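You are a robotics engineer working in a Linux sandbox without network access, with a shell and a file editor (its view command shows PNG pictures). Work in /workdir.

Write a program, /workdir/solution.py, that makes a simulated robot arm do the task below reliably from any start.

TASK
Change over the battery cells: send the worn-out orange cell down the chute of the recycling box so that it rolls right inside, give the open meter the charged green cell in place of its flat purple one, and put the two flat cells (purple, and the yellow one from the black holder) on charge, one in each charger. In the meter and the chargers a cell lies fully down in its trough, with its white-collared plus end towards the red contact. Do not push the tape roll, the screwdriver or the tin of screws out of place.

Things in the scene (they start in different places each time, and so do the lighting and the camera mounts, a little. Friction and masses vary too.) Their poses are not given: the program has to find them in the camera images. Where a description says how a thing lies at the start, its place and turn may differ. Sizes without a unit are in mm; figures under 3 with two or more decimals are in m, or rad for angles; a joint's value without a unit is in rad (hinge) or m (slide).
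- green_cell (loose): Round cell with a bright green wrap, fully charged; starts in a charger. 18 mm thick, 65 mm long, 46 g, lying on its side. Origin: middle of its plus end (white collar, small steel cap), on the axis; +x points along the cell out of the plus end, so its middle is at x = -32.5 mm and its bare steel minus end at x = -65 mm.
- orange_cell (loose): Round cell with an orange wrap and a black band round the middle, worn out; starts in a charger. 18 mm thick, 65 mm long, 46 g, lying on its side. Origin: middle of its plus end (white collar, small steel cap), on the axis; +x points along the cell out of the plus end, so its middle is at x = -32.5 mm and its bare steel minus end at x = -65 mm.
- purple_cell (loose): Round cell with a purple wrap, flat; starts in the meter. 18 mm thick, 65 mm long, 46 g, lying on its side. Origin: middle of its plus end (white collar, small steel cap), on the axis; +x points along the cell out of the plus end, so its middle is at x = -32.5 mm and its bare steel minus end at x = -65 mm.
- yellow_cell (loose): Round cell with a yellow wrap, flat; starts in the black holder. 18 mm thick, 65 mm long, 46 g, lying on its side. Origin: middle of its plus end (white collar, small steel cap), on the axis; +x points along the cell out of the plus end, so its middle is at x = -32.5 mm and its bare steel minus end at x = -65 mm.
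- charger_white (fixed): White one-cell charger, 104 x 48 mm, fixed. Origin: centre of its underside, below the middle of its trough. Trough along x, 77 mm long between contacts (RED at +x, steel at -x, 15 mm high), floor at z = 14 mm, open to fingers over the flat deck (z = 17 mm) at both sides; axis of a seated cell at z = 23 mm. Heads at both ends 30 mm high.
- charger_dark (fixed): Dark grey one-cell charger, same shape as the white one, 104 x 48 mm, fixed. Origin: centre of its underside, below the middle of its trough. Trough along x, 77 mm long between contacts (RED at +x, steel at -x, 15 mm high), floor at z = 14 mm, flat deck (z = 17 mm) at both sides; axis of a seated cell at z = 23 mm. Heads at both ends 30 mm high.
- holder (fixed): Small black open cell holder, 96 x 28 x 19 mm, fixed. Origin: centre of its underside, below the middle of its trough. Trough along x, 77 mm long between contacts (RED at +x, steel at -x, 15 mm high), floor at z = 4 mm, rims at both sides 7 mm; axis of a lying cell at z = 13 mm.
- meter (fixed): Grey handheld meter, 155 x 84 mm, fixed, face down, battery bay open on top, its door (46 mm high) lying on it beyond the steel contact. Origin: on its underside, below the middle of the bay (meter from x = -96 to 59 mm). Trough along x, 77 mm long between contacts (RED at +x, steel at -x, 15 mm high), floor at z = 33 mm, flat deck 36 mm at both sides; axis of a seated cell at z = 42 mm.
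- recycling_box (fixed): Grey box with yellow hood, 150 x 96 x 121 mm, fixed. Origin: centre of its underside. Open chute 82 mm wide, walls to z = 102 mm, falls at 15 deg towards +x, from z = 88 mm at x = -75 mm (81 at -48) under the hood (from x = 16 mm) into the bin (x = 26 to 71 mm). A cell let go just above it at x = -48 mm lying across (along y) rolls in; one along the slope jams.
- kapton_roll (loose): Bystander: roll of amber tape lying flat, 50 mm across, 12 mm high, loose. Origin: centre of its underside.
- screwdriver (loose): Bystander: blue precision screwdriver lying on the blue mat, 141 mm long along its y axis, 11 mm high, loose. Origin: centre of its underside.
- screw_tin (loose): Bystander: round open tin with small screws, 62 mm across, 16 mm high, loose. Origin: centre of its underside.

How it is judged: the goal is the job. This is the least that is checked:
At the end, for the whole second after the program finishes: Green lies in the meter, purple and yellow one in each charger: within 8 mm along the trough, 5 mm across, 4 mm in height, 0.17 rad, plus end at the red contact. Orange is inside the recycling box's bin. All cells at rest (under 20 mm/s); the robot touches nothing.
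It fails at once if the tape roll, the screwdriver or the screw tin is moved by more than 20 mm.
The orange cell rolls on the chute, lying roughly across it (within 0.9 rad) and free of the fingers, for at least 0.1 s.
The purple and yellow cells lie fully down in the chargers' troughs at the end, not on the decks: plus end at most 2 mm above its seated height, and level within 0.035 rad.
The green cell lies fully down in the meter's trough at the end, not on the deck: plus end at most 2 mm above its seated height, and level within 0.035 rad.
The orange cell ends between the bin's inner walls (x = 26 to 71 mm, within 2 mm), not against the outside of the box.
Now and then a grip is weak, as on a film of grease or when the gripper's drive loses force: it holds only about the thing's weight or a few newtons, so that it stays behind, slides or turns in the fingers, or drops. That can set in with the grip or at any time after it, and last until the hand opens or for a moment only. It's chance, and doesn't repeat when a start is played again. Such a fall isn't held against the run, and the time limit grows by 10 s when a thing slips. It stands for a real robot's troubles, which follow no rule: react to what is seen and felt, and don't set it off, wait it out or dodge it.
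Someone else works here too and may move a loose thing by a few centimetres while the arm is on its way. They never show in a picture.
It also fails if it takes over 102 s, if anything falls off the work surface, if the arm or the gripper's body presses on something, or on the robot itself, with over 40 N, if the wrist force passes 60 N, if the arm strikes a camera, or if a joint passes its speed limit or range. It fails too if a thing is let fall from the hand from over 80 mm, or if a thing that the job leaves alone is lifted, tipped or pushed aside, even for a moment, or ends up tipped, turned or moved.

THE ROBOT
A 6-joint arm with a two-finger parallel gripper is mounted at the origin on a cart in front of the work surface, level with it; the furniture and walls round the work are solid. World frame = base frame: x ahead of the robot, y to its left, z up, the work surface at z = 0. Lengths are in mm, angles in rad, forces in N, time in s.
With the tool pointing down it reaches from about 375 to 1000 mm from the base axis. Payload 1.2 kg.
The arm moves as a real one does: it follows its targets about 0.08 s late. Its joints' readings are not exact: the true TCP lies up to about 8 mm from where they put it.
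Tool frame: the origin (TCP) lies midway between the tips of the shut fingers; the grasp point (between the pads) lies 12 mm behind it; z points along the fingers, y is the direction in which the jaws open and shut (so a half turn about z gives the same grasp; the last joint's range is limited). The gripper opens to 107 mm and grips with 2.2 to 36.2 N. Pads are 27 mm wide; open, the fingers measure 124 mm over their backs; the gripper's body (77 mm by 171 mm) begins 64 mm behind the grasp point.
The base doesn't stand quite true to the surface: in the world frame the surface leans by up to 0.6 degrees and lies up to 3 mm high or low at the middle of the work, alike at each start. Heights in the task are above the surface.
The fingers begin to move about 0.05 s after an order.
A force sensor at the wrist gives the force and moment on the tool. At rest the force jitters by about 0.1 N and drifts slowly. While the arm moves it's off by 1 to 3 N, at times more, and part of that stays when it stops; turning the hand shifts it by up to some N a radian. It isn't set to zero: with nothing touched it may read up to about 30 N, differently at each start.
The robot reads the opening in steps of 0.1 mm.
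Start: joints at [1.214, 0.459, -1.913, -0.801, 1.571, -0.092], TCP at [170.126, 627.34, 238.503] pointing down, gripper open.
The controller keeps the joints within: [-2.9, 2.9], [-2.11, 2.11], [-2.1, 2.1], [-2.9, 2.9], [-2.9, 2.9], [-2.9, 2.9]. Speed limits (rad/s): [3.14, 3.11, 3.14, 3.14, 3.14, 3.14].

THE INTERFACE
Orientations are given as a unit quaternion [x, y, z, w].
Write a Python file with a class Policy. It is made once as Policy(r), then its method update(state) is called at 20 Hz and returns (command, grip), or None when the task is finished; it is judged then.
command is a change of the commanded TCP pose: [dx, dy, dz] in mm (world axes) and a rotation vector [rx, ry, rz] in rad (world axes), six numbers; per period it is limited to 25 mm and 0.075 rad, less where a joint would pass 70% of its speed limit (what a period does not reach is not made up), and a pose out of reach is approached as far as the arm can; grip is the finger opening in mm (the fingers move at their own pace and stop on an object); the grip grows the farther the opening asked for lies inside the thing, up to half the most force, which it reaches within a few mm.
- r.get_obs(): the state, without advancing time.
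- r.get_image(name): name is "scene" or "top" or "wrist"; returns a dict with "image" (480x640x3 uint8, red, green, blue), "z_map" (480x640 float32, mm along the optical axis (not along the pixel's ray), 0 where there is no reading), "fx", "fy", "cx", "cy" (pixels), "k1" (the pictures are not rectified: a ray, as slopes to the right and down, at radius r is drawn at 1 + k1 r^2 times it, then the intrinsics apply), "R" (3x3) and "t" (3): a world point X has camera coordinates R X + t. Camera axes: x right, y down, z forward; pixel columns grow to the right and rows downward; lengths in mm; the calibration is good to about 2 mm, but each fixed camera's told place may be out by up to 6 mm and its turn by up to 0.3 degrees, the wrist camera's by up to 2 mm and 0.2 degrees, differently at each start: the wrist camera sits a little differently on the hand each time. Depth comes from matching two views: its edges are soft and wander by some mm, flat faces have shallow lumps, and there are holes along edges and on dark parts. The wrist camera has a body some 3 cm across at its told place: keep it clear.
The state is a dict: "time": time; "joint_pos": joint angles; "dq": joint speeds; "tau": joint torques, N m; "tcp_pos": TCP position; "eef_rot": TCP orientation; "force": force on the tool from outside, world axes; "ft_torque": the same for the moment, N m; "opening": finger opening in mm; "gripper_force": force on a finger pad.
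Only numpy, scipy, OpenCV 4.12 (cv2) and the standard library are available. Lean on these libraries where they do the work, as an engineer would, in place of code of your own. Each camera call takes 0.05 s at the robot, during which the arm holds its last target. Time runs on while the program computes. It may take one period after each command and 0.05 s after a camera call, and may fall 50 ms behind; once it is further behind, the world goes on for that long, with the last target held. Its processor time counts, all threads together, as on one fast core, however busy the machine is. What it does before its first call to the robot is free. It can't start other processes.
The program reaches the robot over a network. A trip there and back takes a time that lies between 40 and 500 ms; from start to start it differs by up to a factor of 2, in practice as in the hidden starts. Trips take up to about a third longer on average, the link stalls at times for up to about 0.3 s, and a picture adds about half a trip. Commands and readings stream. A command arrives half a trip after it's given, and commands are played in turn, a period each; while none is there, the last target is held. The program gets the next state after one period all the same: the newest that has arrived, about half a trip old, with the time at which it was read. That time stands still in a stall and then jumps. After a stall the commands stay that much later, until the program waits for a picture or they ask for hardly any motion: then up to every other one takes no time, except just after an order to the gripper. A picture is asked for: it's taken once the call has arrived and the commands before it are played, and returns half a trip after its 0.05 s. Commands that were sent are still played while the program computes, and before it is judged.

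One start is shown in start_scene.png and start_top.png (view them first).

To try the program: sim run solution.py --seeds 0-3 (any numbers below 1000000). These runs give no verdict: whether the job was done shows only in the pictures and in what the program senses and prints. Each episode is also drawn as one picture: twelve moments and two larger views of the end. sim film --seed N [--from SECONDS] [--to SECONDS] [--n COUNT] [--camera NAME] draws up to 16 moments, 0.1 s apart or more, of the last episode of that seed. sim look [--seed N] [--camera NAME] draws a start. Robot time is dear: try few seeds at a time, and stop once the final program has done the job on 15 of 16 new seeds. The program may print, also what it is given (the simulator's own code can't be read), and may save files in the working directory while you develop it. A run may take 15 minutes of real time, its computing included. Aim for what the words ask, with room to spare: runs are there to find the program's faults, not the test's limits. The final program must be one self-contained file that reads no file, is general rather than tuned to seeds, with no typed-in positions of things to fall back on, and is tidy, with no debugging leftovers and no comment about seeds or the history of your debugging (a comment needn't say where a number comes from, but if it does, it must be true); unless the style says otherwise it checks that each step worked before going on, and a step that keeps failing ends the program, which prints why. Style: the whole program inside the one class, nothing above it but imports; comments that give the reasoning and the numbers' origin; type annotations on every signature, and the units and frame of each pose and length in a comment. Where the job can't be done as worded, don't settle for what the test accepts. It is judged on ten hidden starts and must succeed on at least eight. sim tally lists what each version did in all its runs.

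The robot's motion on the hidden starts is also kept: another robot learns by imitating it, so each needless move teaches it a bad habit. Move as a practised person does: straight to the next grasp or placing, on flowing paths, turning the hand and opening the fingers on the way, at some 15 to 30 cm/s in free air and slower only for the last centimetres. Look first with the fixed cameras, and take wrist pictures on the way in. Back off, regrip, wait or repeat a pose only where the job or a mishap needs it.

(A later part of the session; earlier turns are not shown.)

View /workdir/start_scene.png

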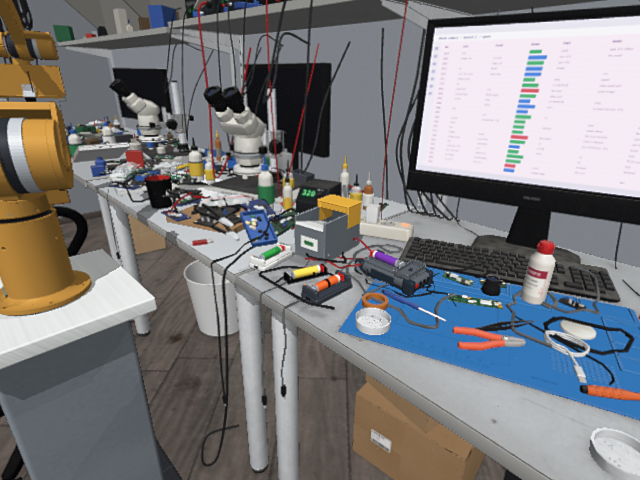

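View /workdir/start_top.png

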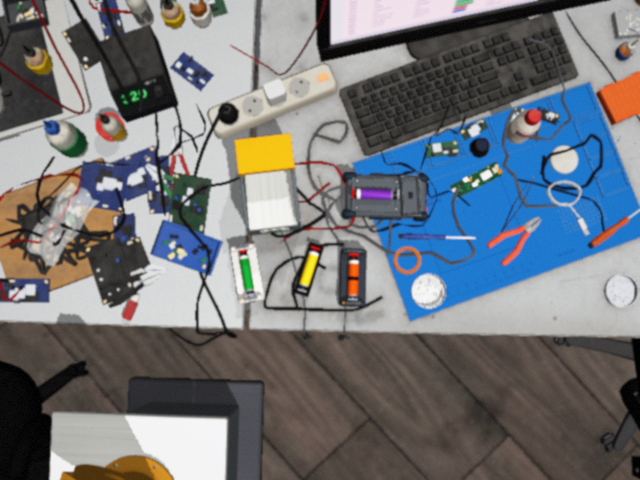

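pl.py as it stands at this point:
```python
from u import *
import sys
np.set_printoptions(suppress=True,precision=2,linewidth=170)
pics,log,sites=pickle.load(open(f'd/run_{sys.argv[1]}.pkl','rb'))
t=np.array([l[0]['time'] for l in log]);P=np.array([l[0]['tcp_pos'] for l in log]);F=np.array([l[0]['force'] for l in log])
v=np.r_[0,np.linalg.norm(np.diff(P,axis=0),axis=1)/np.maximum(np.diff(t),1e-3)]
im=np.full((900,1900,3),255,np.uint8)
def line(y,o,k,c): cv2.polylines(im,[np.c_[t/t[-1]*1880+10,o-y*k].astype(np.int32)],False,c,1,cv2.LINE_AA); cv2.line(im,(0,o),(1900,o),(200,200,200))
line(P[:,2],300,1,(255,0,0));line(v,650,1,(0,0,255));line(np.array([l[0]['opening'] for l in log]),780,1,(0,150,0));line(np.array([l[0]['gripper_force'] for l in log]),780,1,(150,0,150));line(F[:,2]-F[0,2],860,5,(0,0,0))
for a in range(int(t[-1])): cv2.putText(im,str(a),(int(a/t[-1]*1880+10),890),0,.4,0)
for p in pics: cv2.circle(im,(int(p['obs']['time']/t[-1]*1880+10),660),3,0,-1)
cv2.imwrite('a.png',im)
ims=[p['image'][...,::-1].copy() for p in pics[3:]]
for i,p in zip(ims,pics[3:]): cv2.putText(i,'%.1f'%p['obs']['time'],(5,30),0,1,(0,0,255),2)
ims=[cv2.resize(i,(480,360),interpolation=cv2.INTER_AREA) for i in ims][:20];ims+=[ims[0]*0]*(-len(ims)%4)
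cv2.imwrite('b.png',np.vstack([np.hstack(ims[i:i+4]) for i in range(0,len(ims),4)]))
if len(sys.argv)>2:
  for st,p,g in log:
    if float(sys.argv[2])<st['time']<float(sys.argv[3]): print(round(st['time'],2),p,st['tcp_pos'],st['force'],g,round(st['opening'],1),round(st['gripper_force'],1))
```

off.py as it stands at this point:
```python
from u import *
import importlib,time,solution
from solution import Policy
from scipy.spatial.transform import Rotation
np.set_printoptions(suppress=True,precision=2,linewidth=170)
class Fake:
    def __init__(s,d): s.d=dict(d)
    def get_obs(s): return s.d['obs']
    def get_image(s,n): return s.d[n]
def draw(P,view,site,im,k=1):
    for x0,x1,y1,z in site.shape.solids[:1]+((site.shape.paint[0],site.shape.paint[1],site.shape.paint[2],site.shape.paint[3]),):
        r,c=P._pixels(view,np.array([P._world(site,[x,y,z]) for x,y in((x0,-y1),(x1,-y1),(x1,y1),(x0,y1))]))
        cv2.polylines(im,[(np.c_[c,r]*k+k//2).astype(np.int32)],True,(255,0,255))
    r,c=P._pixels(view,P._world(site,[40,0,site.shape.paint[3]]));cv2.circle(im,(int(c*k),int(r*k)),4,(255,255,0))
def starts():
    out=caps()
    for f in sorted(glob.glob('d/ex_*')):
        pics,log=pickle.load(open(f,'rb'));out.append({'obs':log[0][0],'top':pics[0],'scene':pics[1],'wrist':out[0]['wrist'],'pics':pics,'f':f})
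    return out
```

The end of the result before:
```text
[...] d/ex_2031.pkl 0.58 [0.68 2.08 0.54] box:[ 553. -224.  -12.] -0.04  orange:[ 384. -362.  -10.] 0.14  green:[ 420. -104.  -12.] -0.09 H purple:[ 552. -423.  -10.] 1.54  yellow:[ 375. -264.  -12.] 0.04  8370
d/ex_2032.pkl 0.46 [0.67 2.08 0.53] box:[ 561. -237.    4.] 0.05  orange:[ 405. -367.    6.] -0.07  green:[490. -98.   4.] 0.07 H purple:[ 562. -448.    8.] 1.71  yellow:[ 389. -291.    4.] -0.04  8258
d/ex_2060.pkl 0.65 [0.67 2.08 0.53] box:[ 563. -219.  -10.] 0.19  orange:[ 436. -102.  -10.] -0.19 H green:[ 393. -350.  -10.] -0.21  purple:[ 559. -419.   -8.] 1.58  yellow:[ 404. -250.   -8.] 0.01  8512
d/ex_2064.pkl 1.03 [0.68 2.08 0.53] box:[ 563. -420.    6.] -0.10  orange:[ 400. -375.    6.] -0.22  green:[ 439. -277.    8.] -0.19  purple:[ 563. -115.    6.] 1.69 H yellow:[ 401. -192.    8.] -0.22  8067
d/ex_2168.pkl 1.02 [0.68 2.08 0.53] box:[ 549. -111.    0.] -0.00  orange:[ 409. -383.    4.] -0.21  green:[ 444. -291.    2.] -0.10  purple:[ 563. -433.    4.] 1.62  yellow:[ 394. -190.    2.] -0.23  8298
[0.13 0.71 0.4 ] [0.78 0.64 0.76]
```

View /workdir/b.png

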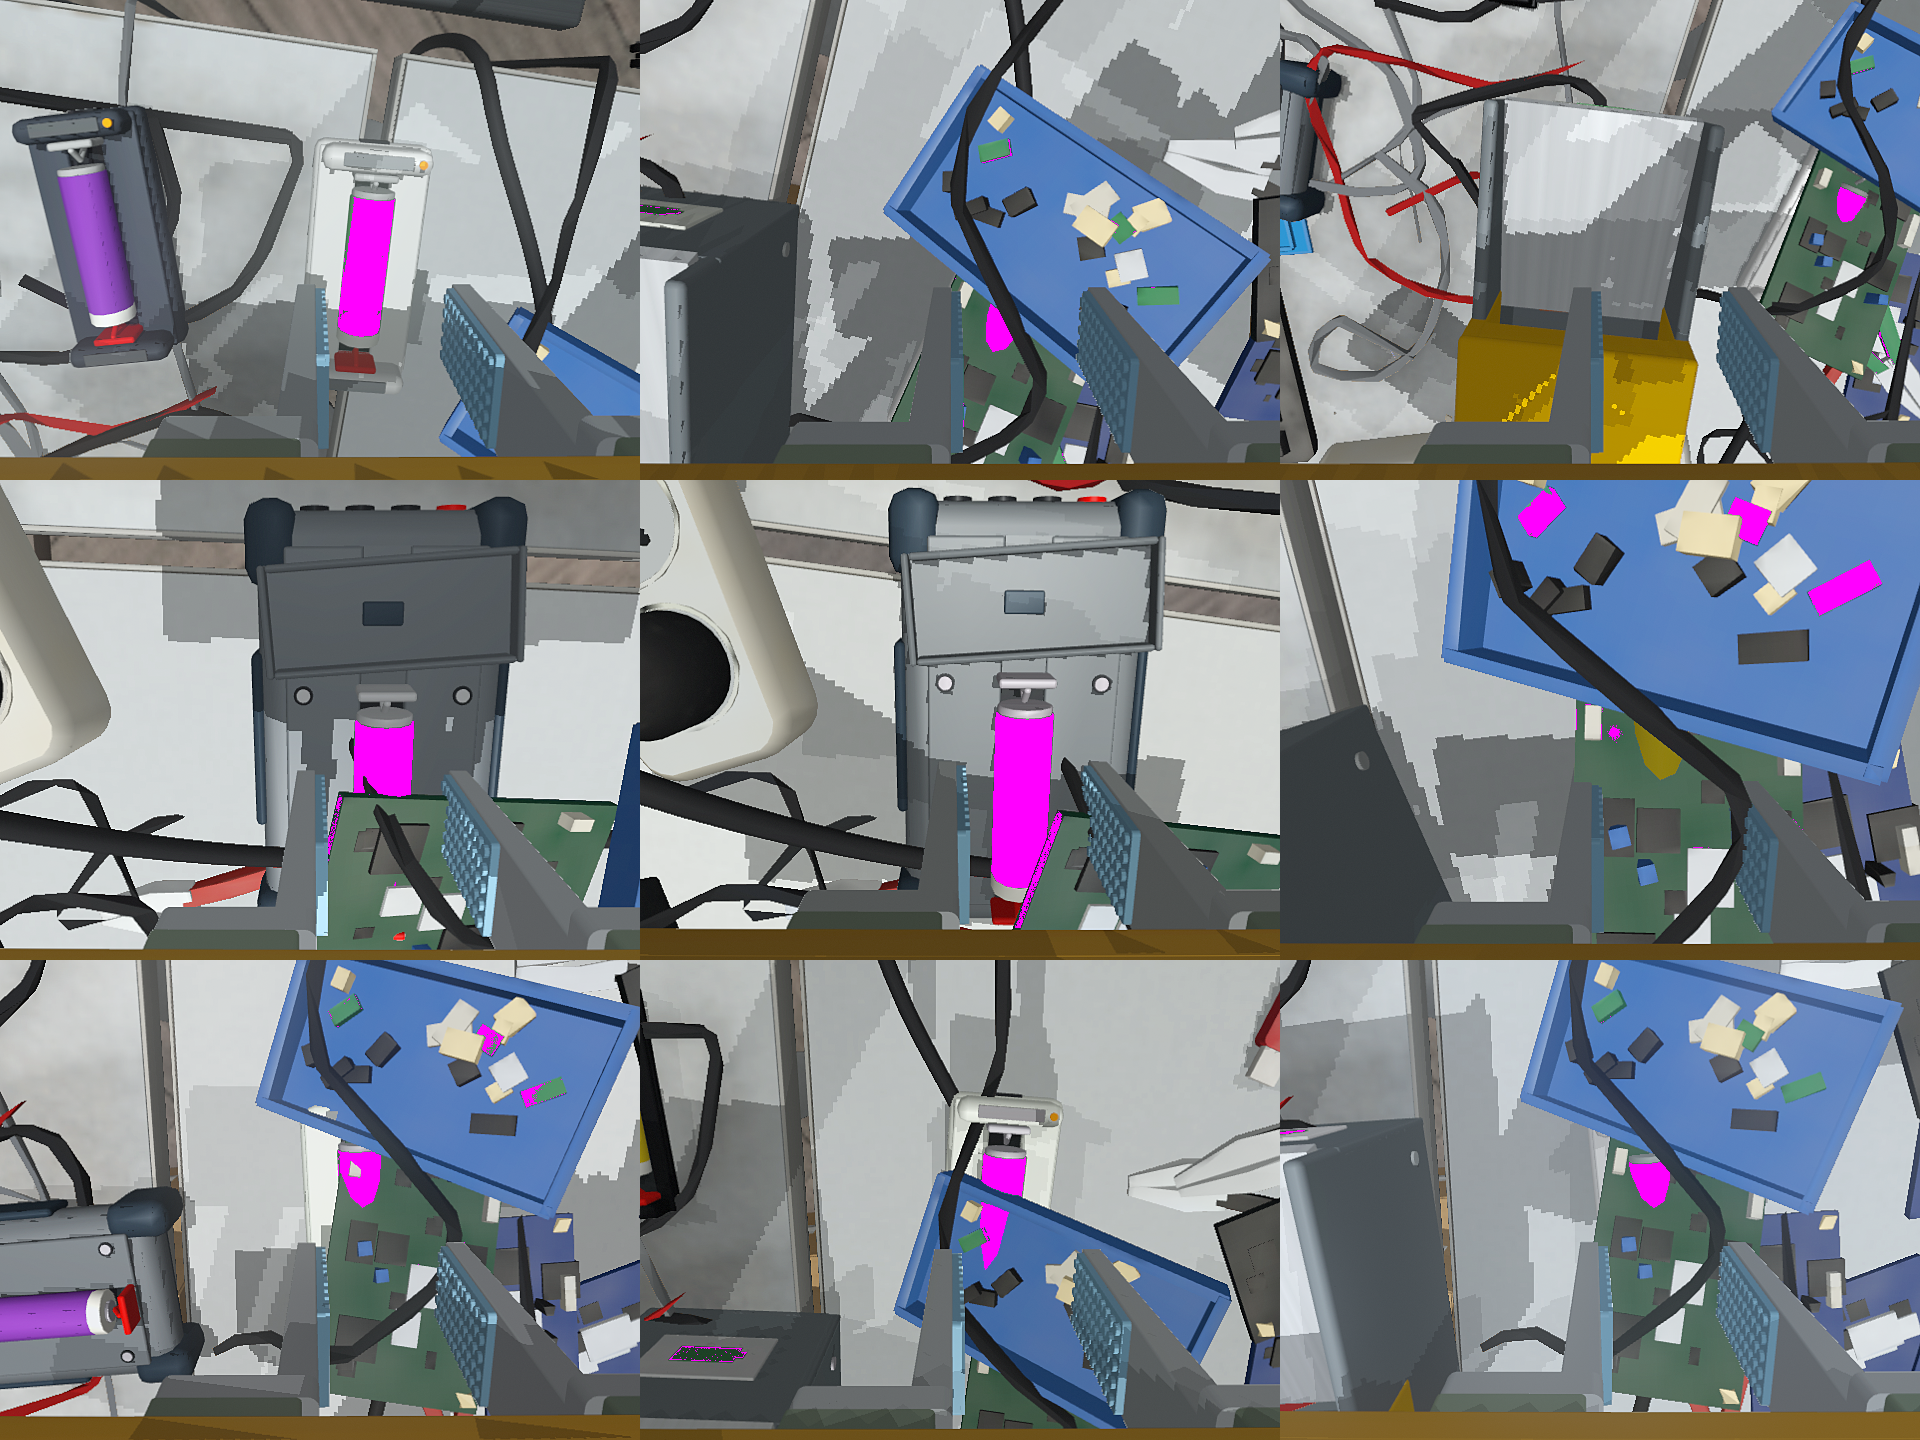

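```bash
cd /workdir; rm -f d/ex_1808.pkl pics/*; cat > f.sh <<'E'
# keep only noteworthy lines
python3 -c "
import sys,re
for l in sys.stdin:
    if 'drawn' in l or 'printed' in l or 'plus 0.' in l: continue
    n=[float(x) for x in re.findall(r'-?\d+\.\d*',l)]
    if ' held ' in l and 'SAME' not in l and max(abs(a-b) for a,b in zip(n[1:4],n[7:10]))<.8 and abs(n[6]-n[12])<.03 and n[4]==-1: continue
    if ' placed ' in l and max(map(abs,n[1:4]))<.6 and max(map(abs,n[4:6]))<.02 and abs(n[6]+29.5)<1.2: continue
    if ' seated ' in l and ' H ' not in l and max(map(abs,n[5:8]))<1 and abs(n[8])<.035: continue
    print(l.rstrip().replace('(forces smoothed over 0.04 s; joint_speed as a share of its limit)',''))"
E
sim run dev.py --seeds 100-111 > o1.txt; bash f.sh < o1.txt
```

```text
seed 100: ran (31.48 s, 0.47 s of it while the program computed)
  peaks : {'wrist_N': 1.33, 'joint_speed': 0.46}
    All four cells are in place after 30.1 s.
    pid 2729 mount [1.23 0.88 0.45] top [-2.71  6.6  -2.35]
seed 101: ran (31.58 s, 0.42 s of it while the program computed)
  peaks : {'wrist_N': 2.16, 'joint_speed': 0.46}
    All four cells are in place after 30.2 s.
    pid 2731 mount [0.7  0.59 0.89] top [-5.95 -0.13  1.49]
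seed 102: ran (32.42 s, 0.59 s of it while the program computed)
  peaks : {'wrist_N': 2.03, 'joint_speed': 0.46}
    All four cells are in place after 31.1 s.
    pid 2737 mount [-0.83  0.98 -1.65] top [-9.9  -5.4  -5.04]
seed 103: ran (30.67 s, 0.47 s of it while the program computed)
  peaks : {'wrist_N': 1.26, 'joint_speed': 0.42}
    All four cells are in place after 29.3 s.
    pid 2739 mount [ 0.86 -0.15  0.1 ] top [ -5.35 -13.29  -0.99]
seed 104: ran (31.99 s, 0.44 s of it while the program computed)
  peaks : {'wrist_N': 2.25, 'joint_speed': 0.45}
    All four cells are in place after 30.6 s.
    pid 2766 mount [1.04 1.23 0.5 ] top [ 1.48 -2.14  1.16]
seed 105: ran (38.67 s, 0.69 s of it while the program computed)
  peaks : {'wrist_N': 33.15, 'joint_speed': 0.5}
    20.0 loose green [482.61 -85.16  22.05   0.28   0.82   0.49]
    21.5 loose green [484.08 -89.5   20.11  -0.36   0.85   0.38]
    22.6 loose green [483.44 -89.84  19.99   0.47   0.66   0.59]
    24.9 down [488.14 -83.26  21.26   4.09   0.51  -0.37] left 12.2 dF [ 0.27 -0.17  0.08] room [-0.72] [75.17]
    24.9 s, green cell: the fingers met something on the way down; trying again.
    25.4 loose green [630.25 119.17  35.23  -0.59   0.23   0.78]
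    27.3 loose green None
    27.3 s, green cell: it is not where it was; trying again.
    27.9 loose green None
    27.9 distant None
    27.9 distant None
    29.2 loose green [655.8  122.99  68.16   0.51   0.86   0.04]
    31.1 loose green None
    31.1 s, green cell: it is not where it was; trying again.
    31.7 loose green [648.89 120.22  74.93   0.65   0.55   0.52]
    32.7 loose green None
    32.7 s, green cell: it is not where it was; trying again.
    33.3 loose green None
    33.3 distant None
    33.3 distant None
    34.4 loose green None
    34.4 distant None
    34.4 distant None
    35.8 loose green None
    35.8 distant None
    35.8 distant None
    Stopped at 37.3 s: the green cell is nowhere to be seen.
    pid 2769 mount [-0.55 -0.97  0.6 ] top [ -9.12 -11.26   1.96]
seed 106: ran (31.61 s, 0.42 s of it while the program computed)
  peaks : {'wrist_N': 2.21, 'joint_speed': 0.46}
    All four cells are in place after 30.2 s.
    pid 2772 mount [-0.07  0.55  0.7 ] top [-1.69  0.24 -3.44]
seed 107: ran (31.08 s, 0.37 s of it while the program computed)
  peaks : {'wrist_N': 1.97, 'joint_speed': 0.46}
    All four cells are in place after 29.7 s.
    pid 2790 mount [-0.04  0.32 -0.63] top [-6.19  2.27  4.91]
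seed 108: ran (30.78 s, 0.34 s of it while the program computed)
  peaks : {'wrist_N': 1.21, 'joint_speed': 0.4}
    All four cells are in place after 29.4 s.
    pid 2802 mount [ 1.46  0.97 -0.93] top [-4.71  3.19  3.47]
seed 109: ran (33.82 s, 0.31 s of it while the program computed)
  peaks : {'wrist_N': 1.97, 'joint_speed': 0.46}
    14.8 s, purple cell: it slipped out of the fingers; trying again.
    All four cells are in place after 32.5 s.
    pid 2805 mount [-0.47 -1.14  0.42] top [-0.98  7.09 -1.31]
seed 110: ran (31.72 s, 0.39 s of it while the program computed)
  peaks : {'wrist_N': 1.96, 'joint_speed': 0.46}
    All four cells are in place after 30.4 s.
    pid 2818 mount [0.92 0.7  1.17] top [ 6.23 -1.08 -2.12]
seed 111: ran (31.47 s, 0.22 s of it while the program computed)
  peaks : {'wrist_N': 1.61, 'joint_speed': 0.47}
    All four cells are in place after 30.1 s.
    pid 2830 mount [0.55 0.36 0.42] top [-4.85  3.83 -9.99]
12 run
```

```bash
cd /workdir; python3 pl.py 2769; cat > t13.py <<'E'
from off import *
pics,log,s=pickle.load(open('d/run_2769.pkl','rb'));F=Fake({'obs':log[0][0],'top':pics[0],'scene':pics[1],'wrist':pics[2]});P=Policy(F);P._survey();P._calibrate_wrist()
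print({n:(x.pos,x.yaw,x.hidden,x.spread) for n,x in P.sites.items()}); print(s['green'])
v=P._shoot('top');im=cv2.resize(pics[0]['image'][...,::-1],None,fx=2,fy=2)
for x in P.sites.values():draw(P,v,x,im,2)
o=[im[200:680,280:920]]
for i in (9,10):
    F.d['wrist']=pics[i];v=P._shoot('wrist');im=pics[i]['image'][...,::-1].copy();draw(P,v,s['green'],im);o.append(im)
cv2.imwrite('a.png',np.hstack(o))
E
python3 t13.py
```

View /workdir/a.png

View /workdir/b.png

```text
{'box': (array([ 565.99, -214.79,   -4.5 ]), 0.10445980022320135, False, (np.float64(1.3173287075586904), np.float64(0.017291407467708828))), 'orange': (array([ 390.17, -278.08,   -5.5 ]), -0.0012253404308878598, np.False_, (np.float64(0.7145569445909166), np.float64(0.01151364250626357))), 'green': (array([571.87, -30.56,  -3.5 ]), 0.4365330615443702, np.False_, (np.float64(3.987861490294575), np.float64(0.05826710747022615))), 'purple': (array([ 559.09, -428.22,   -3.5 ]), 1.5711215479150684, np.False_, (np.float64(0.7433421400424708), np.float64(0.00947010926438566))), 'yellow': (array([ 388.48, -382.44,   -6.5 ]), 0.059684482377091265, np.False_, (np.float64(1.6019173623118046), np.float64(0.045262744852695484)))}
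namespace(shape=namespace(axis=23.0, paint=(-30, 26, 9, 23, 32), flats=((-38, 38, 12, 22, 17), (-50, -42, 0, 20, 30), (42, 50, 0, 20, 30), (-52, 52, 26, 36, 0), (-64, -54, 0, 26, 0), (54, 64, 0, 26, 0)), solids=((-52, 52, 24, 17), (-52, -38, 24, 30), (38, 52, 24, 30))), colour='green', pos=array([575.14, -34.57,  -4.5 ]), yaw=0.45149466961253704, measured=True, hidden=np.False_, spread=(np.float64(13.194313104076466), np.float64(0.07289744522202984)))
```

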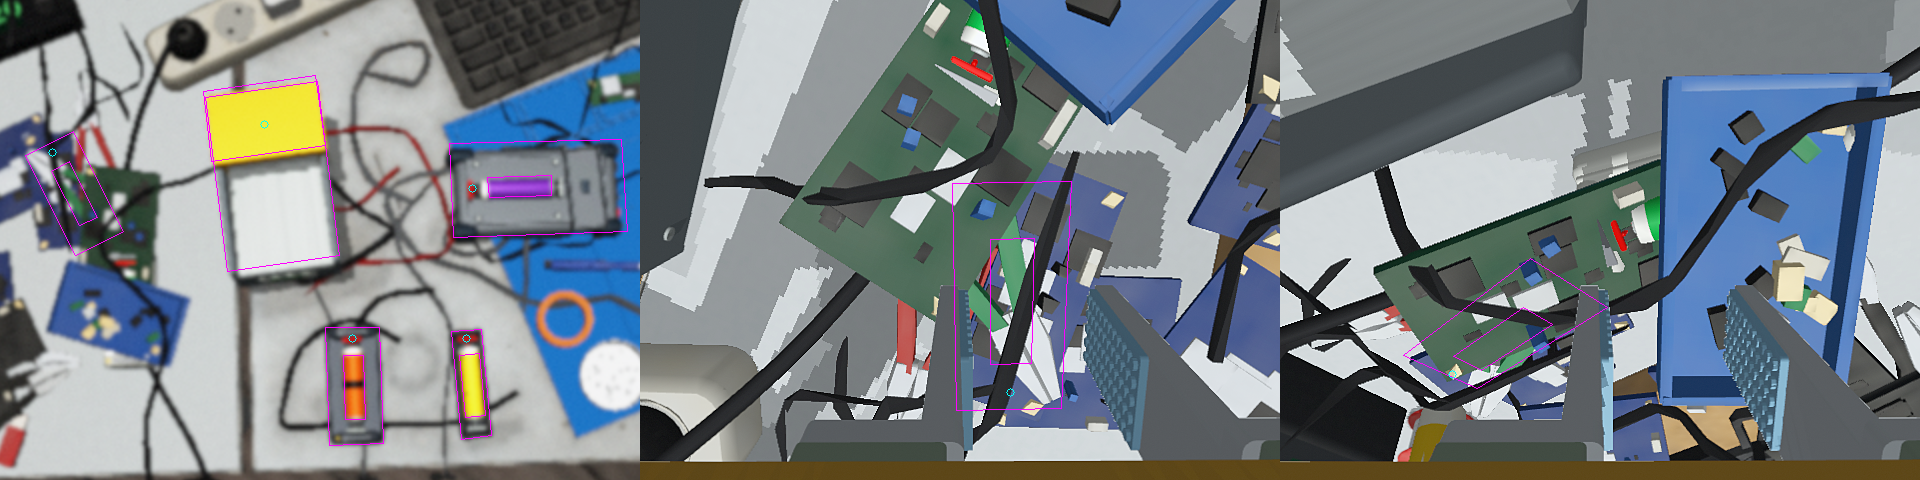

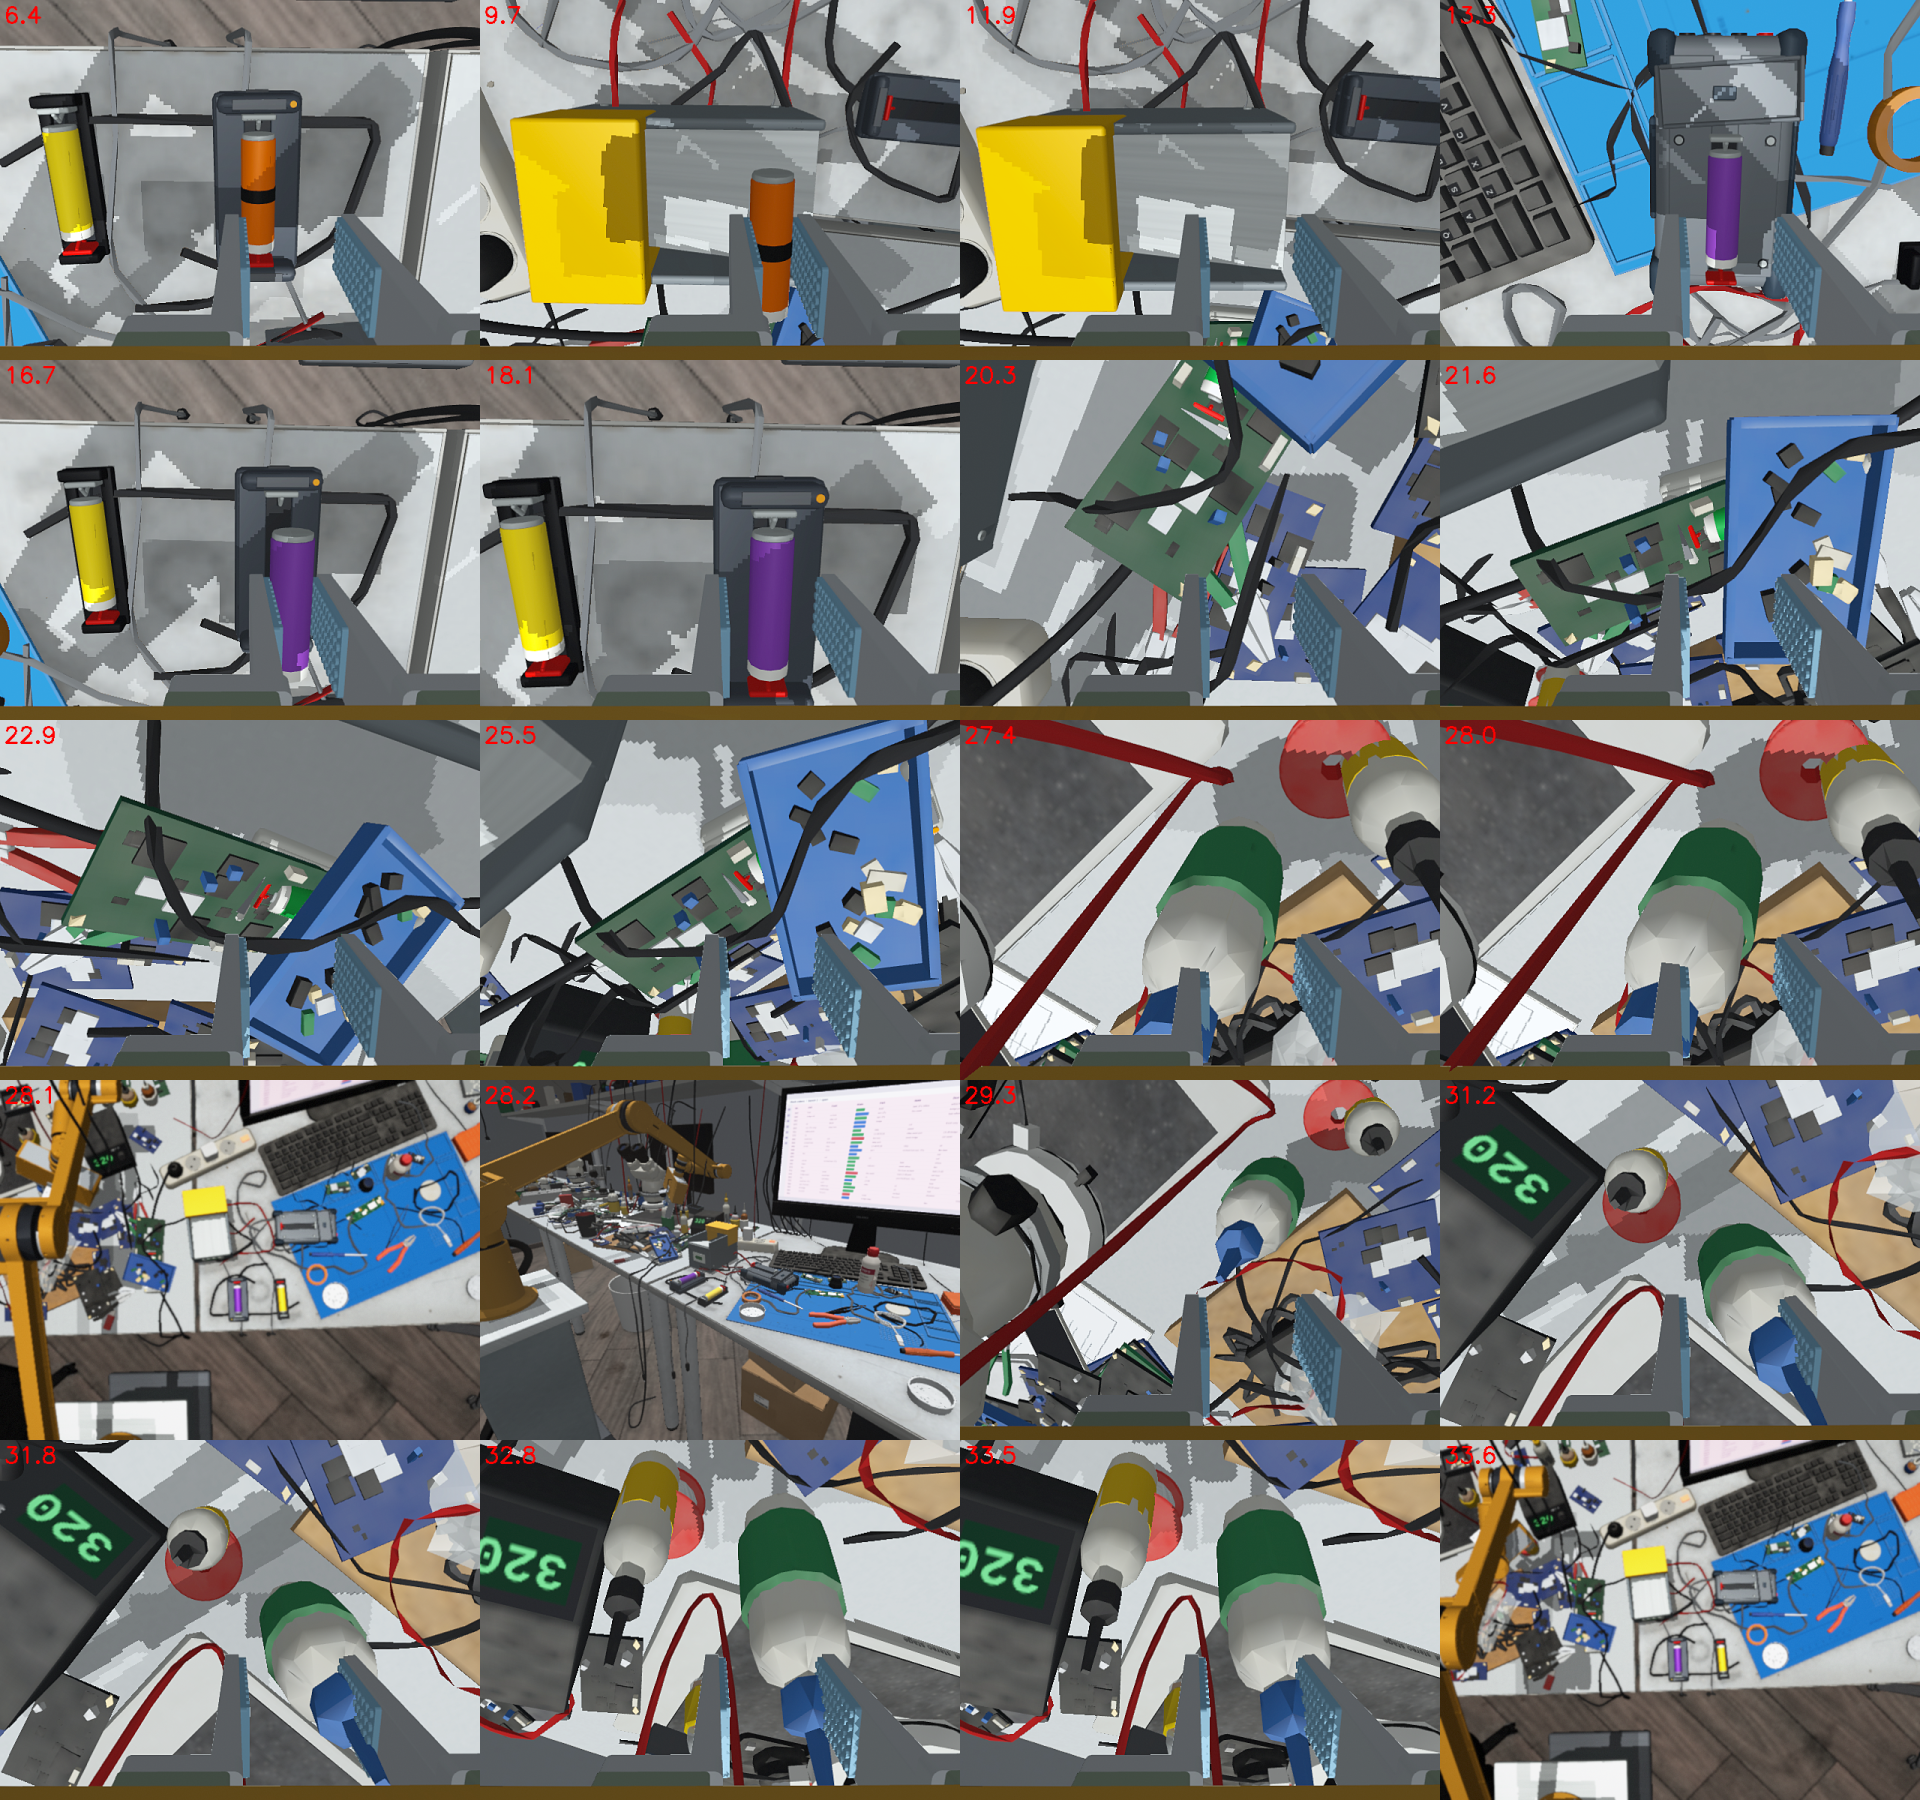

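```bash
cd /workdir; cat > t14.py <<'E'
from off import *
import glob
D=[]
for f in sorted(glob.glob('d/run_*')):
    pics,log,s=pickle.load(open(f,'rb'));D.append({'obs':log[0][0],'top':pics[0],'scene':pics[1],'f':f})
D+=starts()
for d in D:
    P=Policy(Fake(d));v=P._shoot('top');r=np.hypot(v.points[...,0],v.points[...,1]);near=(r>350)&(r<800);b=P._bench_height(v.points[...,2][near&v.smooth]);h=v.points[...,2]-b
    o=[]
    for c,top in(('green',32),('orange',32),('purple',51),('yellow',22)):
        B=[x for x in P._blobs(v,P._mask(v,c)&near&(h>top-18)&(h<top+15)) if x.width<28 and x.length<72];B.sort(key=lambda x:-x.vividness/len(x.points))
        o.append(c[0]+' '+' '.join(f'({x.middle[0]:.0f},{x.middle[1]:.0f} n{len(x.points)} L{x.length:.0f} v{x.vividness/len(x.points):.2f})' for x in B[:2]))
    print(d.get('f','')[-8:-4],' | '.join(o))
    if '2769' in d.get('f',''):
        cv2.imwrite('a.png',np.hstack([cv2.resize(d['top']['image'][160:300,140:260,::-1],None,fx=7,fy=7,interpolation=0),cv2.resize(d['scene']['image'][170:310,200:320,::-1],None,fx=7,fy=7,interpolation=0)]));print(v.hsv[231:240,198:207].transpose(2,0,1),h[231:240,198:207])
E
python3 t14.py
```

View /workdir/a.png

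```text
2381 g (443,-290 n224 L52 v2.40) (632,116 n70 L42 v0.04) | o (405,-382 n275 L57 v8.34) (611,84 n14 L11 v0.29) | p (563,-434 n327 L53 v1.46) | y (394,-191 n345 L54 v5.93) (659,51 n70 L28 v0.52)
2458 g (502,-87 n70 L18 v1.50) | o (400,-389 n258 L57 v6.50) (470,224 n40 L34 v0.25) | p (556,-433 n317 L56 v1.33) (568,116 n13 L18 v0.02) | y (404,-300 n385 L56 v4.33) (660,54 n98 L25 v0.12)
2459 g (393,-350 n214 L53 v1.59) | o (428,-100 n60 L32 v4.12) | p (559,-421 n303 L55 v1.34) | y (401,-250 n339 L55 v4.07) (658,59 n45 L22 v0.14)
2460 g (437,-278 n218 L52 v2.61) | o (397,-374 n254 L60 v8.75) (611,86 n20 L13 v0.37) | p (562,-130 n116 L21 v1.33) | y (398,-192 n357 L56 v5.72) (660,46 n32 L27 v0.14)
2461 g (410,-185 n211 L52 v3.30) | o (397,-291 n251 L57 v7.33) (418,-467 n14 L32 v3.14) | p (583,-124 n262 L54 v1.72) (567,112 n13 L18 v0.04) | y (398,-372 n359 L55 v4.96)
2505 g (517,-325 n217 L50 v2.90) | o (408,-260 n251 L56 v7.47) (614,87 n13 L14 v0.22) | p (550,-122 n296 L55 v1.52) (574,113 n12 L20 v0.04) | y (410,-185 n324 L53 v5.37) (663,50 n54 L26 v0.17)
2513 g (397,-189 n217 L52 v1.14) | o (400,-296 n232 L58 v4.81) | p (583,-224 n333 L56 v0.90) (572,113 n13 L14 v0.02) | y (395,-377 n353 L55 v3.34) (660,51 n66 L23 v0.09)
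2729 g (379,-384 n226 L53 v1.64) | o (405,-197 n225 L58 v5.79) (575,129 n174 L40 v0.52) | p (554,-437 n294 L55 v1.22) | y (383,-294 n353 L55 v4.21) (768,189 n18 L40 v0.08)
2731 g (408,-182 n211 L52 v2.93) | o (390,-373 n259 L61 v8.52) | p (560,-438 n306 L56 v1.90) | y (406,-287 n335 L54 v6.26) (656,51 n55 L24 v0.36)
2737 g (416,-381 n221 L52 v1.68) (633,126 n52 L24 v0.03) | o (393,-186 n236 L57 v6.58) | p (567,-234 n322 L55 v1.24) | y (429,-282 n365 L54 v4.55) (660,55 n72 L27 v0.36)
2739 g (394,-368 n223 L52 v3.33) | o (403,-283 n267 L57 v7.69) (454,-477 n12 L15 v1.83) | p (553,-229 n307 L54 v2.11) | y (396,-184 n347 L53 v5.53) (652,60 n39 L24 v0.19)
2766 g (403,-186 n217 L52 v2.84) (617,122 n111 L41 v0.05) | o (370,-267 n274 L56 v8.57) | p (553,-418 n337 L54 v1.66) | y (422,-363 n320 L54 v6.39) (648,48 n62 L27 v0.64)
2769 g (568,-35 n74 L45 v0.21) | o (386,-278 n252 L57 v7.81) (615,96 n13 L8 v0.22) | p (557,-432 n297 L56 v2.02) (572,122 n13 L19 v0.04) | y (385,-382 n338 L55 v5.55) (666,63 n75 L22 v0.22)
[[[  2   2   1   2   1   2   2   3   4]
  [  1   1   1   1   1   1   4   6   7]
  [  1   3   3   3   2   3  13  43  52]
  [ 60  15   8  24   9  25  53  64  63]
  [111 113  60  60  90  68  45  50  45]
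  [110 113  84  60  75  60  40  37  38]
  [108 110 113  90  66  63  58  51  50]
  [110 109 113 110  69  65  63  64  62]
  [110 110 111 111  83  63  67  73  78]]

 [[200 218 212 221 213 207 198 197 193]
  [207 213 208 202 202 195 183 168 166]
  [154 131 124 111 117 109  81  70  75]
  [ 11  36  20  15  20  11  16  35  56]
  [113  36  11   5   2   5   5  13  21]
  [156 122  30   3   3   4   3  10  14]
  [169 165 111  10   8  11  14  19  23]
  [170 165 144  42  26  33  43  47  50]
  [166 171 163 118  46  65  83 104 109]]

 [[162 187 196 195 200 197 192 186 178]
  [116 141 147 155 164 161 139 129 121]
  [ 48  66  74  92 109 112  85  69  65]
  [ 24  28  50  85 126 134 124 108  91]
  [ 36  28  48 104 166 200 198 173 148]
  [ 75  46  42 101 182 232 237 223 195]
  [113  85  53  78 159 215 233 225 200]
  [135 110  71  55  97 153 183 186 167]
  [134 115  91  56  44  74 101 118 122]]] [[  33.55   33.54   29.55   31.18   31.18   32.07   32.07   31.32   31.32]
 [  35.47   33.35   31.21   30.99   31.07   31.44   31.87   31.87   31.34]
 [  40.19   33.82   32.16   30.89   30.88   31.24   31.75   31.98   31.97]
 [1380.91   39.99   36.59   31.36   31.06   31.93   31.92   31.91   32.09]
 [  47.93   45.54   38.83   34.75   34.36   34.35   32.83   32.5    31.9 ]
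 [  45.81   45.35   44.21   40.     40.     36.34   34.6    32.3    31.71]
 [  47.08   47.07   47.06   44.02   42.69   40.57   36.95   36.14   35.1 ]
 [  52.23   51.75   52.99   49.81   43.86   43.3    42.29   40.58   38.87]
 [  53.12   52.81   53.36   51.13   49.94   48.73   48.72   43.62   40.71]]
2772 g (384,-308 n232 L52 v2.40) (615,119 n46 L41 v0.09) | o (411,-202 n278 L56 v8.39) (606,82 n12 L16 v0.12) | p (557,-445 n350 L55 v1.66) (564,106 n13 L20 v0.03) | y (395,-391 n385 L56 v6.07) (650,48 n60 L25 v1.11)
2790 g (438,-378 n221 L52 v2.36) | o (410,-195 n260 L56 v6.72) (462,-482 n44 L37 v2.09) | p (559,-445 n334 L57 v1.44) | y (402,-282 n377 L56 v4.57) (659,47 n79 L23 v0.19)
2802 g (380,-289 n228 L53 v1.89) | o (399,-383 n274 L57 v6.69) (449,-503 n16 L12 v1.81) | p (537,-166 n310 L54 v1.21) | y (409,-192 n363 L54 v4.87) (657,45 n71 L26 v0.17)
2805 g (421,-380 n224 L52 v2.37) | o (396,-282 n257 L55 v7.61) (604,79 n12 L9 v0.16) | p (555,-449 n318 L55 v1.53) | y (397,-194 n370 L54 v5.21) (652,41 n88 L25 v0.27)
2818 g (375,-356 n222 L53 v2.00) | o (401,-192 n292 L57 v6.74) (597,85 n16 L13 v0.21) | p (541,-429 n333 L55 v0.94) | y (381,-278 n374 L55 v5.28) (645,48 n90 L25 v0.24)
2830 g (469,-282 n225 L51 v2.06) (622,113 n81 L40 v0.15) | o (389,-204 n291 L57 v8.33) | p (582,-192 n345 L54 v1.29) | y (364,-390 n366 L54 v6.32) (655,42 n86 L25 v2.09)
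 g (396,-176 n230 L52 v2.32) | o (368,-382 n281 L57 v8.67) (604,93 n18 L14 v0.35) | p (549,-415 n311 L53 v1.19) (562,118 n12 L20 v0.03) | y (388,-287 n392 L55 v6.27) (649,58 n71 L27 v0.42)
 g (443,-290 n224 L52 v2.40) (632,116 n70 L42 v0.04) | o (405,-382 n275 L57 v8.34) (611,84 n14 L11 v0.29) | p (563,-434 n327 L53 v1.46) | y (394,-191 n345 L54 v5.93) (659,51 n70 L28 v0.52)
 g (437,-278 n218 L52 v2.61) | o (397,-374 n254 L60 v8.75) (611,86 n20 L13 v0.37) | p (562,-130 n116 L21 v1.33) | y (398,-192 n357 L56 v5.72) (660,46 n32 L27 v0.14)
 g (410,-185 n211 L52 v3.30) | o (397,-291 n251 L57 v7.33) (418,-467 n14 L32 v3.14) | p (583,-124 n262 L54 v1.72) (567,112 n13 L18 v0.04) | y (398,-372 n359 L55 v4.96)
 g (387,-199 n207 L52 v2.36) | o (380,-367 n240 L56 v7.83) (457,-499 n20 L35 v2.54) | p (557,-435 n308 L57 v1.56) (566,109 n13 L19 v0.04) | y (369,-282 n350 L55 v5.36) (654,48 n63 L26 v0.39)
 g (491,-283 n226 L52 v3.66) | o (407,-188 n267 L56 v7.84) (414,-485 n36 L28 v3.16) | p (549,-131 n159 L26 v1.96) (563,112 n14 L23 v0.04) | y (383,-343 n381 L55 v5.21) (654,47 n37 L25 v0.15)
 g (401,-305 n228 L53 v1.48) | o (377,-382 n213 L57 v4.32) (462,-489 n54 L38 v1.60) | p (574,-136 n179 L33 v1.10) (566,110 n13 L20 v0.02) | y (402,-195 n334 L54 v2.96) (772,203 n28 L23 v0.11)
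 g (502,-87 n70 L18 v1.50) | o (400,-389 n258 L57 v6.50) (470,224 n40 L34 v0.25) | p (556,-433 n317 L56 v1.33) (568,116 n13 L18 v0.02) | y (404,-300 n385 L56 v4.33) (660,54 n98 L25 v0.12)
 g (395,-317 n237 L52 v3.27) | o (405,-139 n237 L56 v7.58) | p (552,-437 n298 L54 v1.72) (567,111 n15 L16 v0.05) | y (376,-392 n364 L55 v5.53) (659,47 n46 L21 v0.30)
 g (390,-377 n219 L51 v3.06) | o (391,-287 n254 L56 v7.99) (459,-492 n27 L19 v3.05) | p (574,-180 n311 L55 v1.66) | y (416,-191 n359 L55 v5.39) (660,47 n35 L23 v0.21)
1962 g (443,-290 n224 L52 v2.40) (632,116 n70 L42 v0.04) | o (405,-382 n275 L57 v8.34) (611,84 n14 L11 v0.29) | p (563,-434 n327 L53 v1.46) | y (394,-191 n345 L54 v5.93) (659,51 n70 L28 v0.52)
2028 g (500,-105 n90 L23 v1.56) | o (404,-332 n252 L57 v6.44) (612,84 n14 L10 v0.16) | p (554,-243 n325 L55 v1.51) (569,109 n12 L18 v0.03) | y (409,-404 n373 L55 v4.96) (660,47 n66 L22 v0.27)
2030 g (502,-87 n70 L18 v1.50) | o (400,-389 n258 L57 v6.50) (470,224 n40 L34 v0.25) | p (556,-433 n317 L56 v1.33) (568,116 n13 L18 v0.02) | y (404,-300 n385 L56 v4.33) (660,54 n98 L25 v0.12)
2031 g (413,-103 n107 L43 v1.22) | o (380,-362 n239 L58 v7.29) | p (551,-425 n339 L54 v1.37) (561,111 n13 L20 v0.03) | y (371,-264 n368 L55 v5.09) (647,47 n38 L26 v0.29)
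2032 g (501,-99 n71 L17 v1.62) (644,106 n14 L26 v0.05) | o (401,-367 n266 L56 v9.24) (611,82 n16 L14 v0.30) | p (562,-447 n336 L55 v1.73) | y (386,-291 n379 L55 v5.68) (656,41 n47 L23 v0.45)
2060 g (393,-350 n214 L53 v1.59) | o (428,-100 n60 L32 v4.12) | p (559,-421 n303 L55 v1.34) | y (401,-250 n339 L55 v4.07) (658,59 n45 L22 v0.14)
2064 g (437,-278 n218 L52 v2.61) | o (397,-374 n254 L60 v8.75) (611,86 n20 L13 v0.37) | p (562,-130 n116 L21 v1.33) | y (398,-192 n357 L56 v5.72) (660,46 n32 L27 v0.14)
2168 g (443,-290 n224 L52 v2.40) (632,116 n70 L42 v0.04) | o (405,-382 n275 L57 v8.34) (611,84 n14 L11 v0.29) | p (563,-434 n327 L53 v1.46) | y (394,-191 n345 L54 v5.93) (659,51 n70 L28 v0.52)
```

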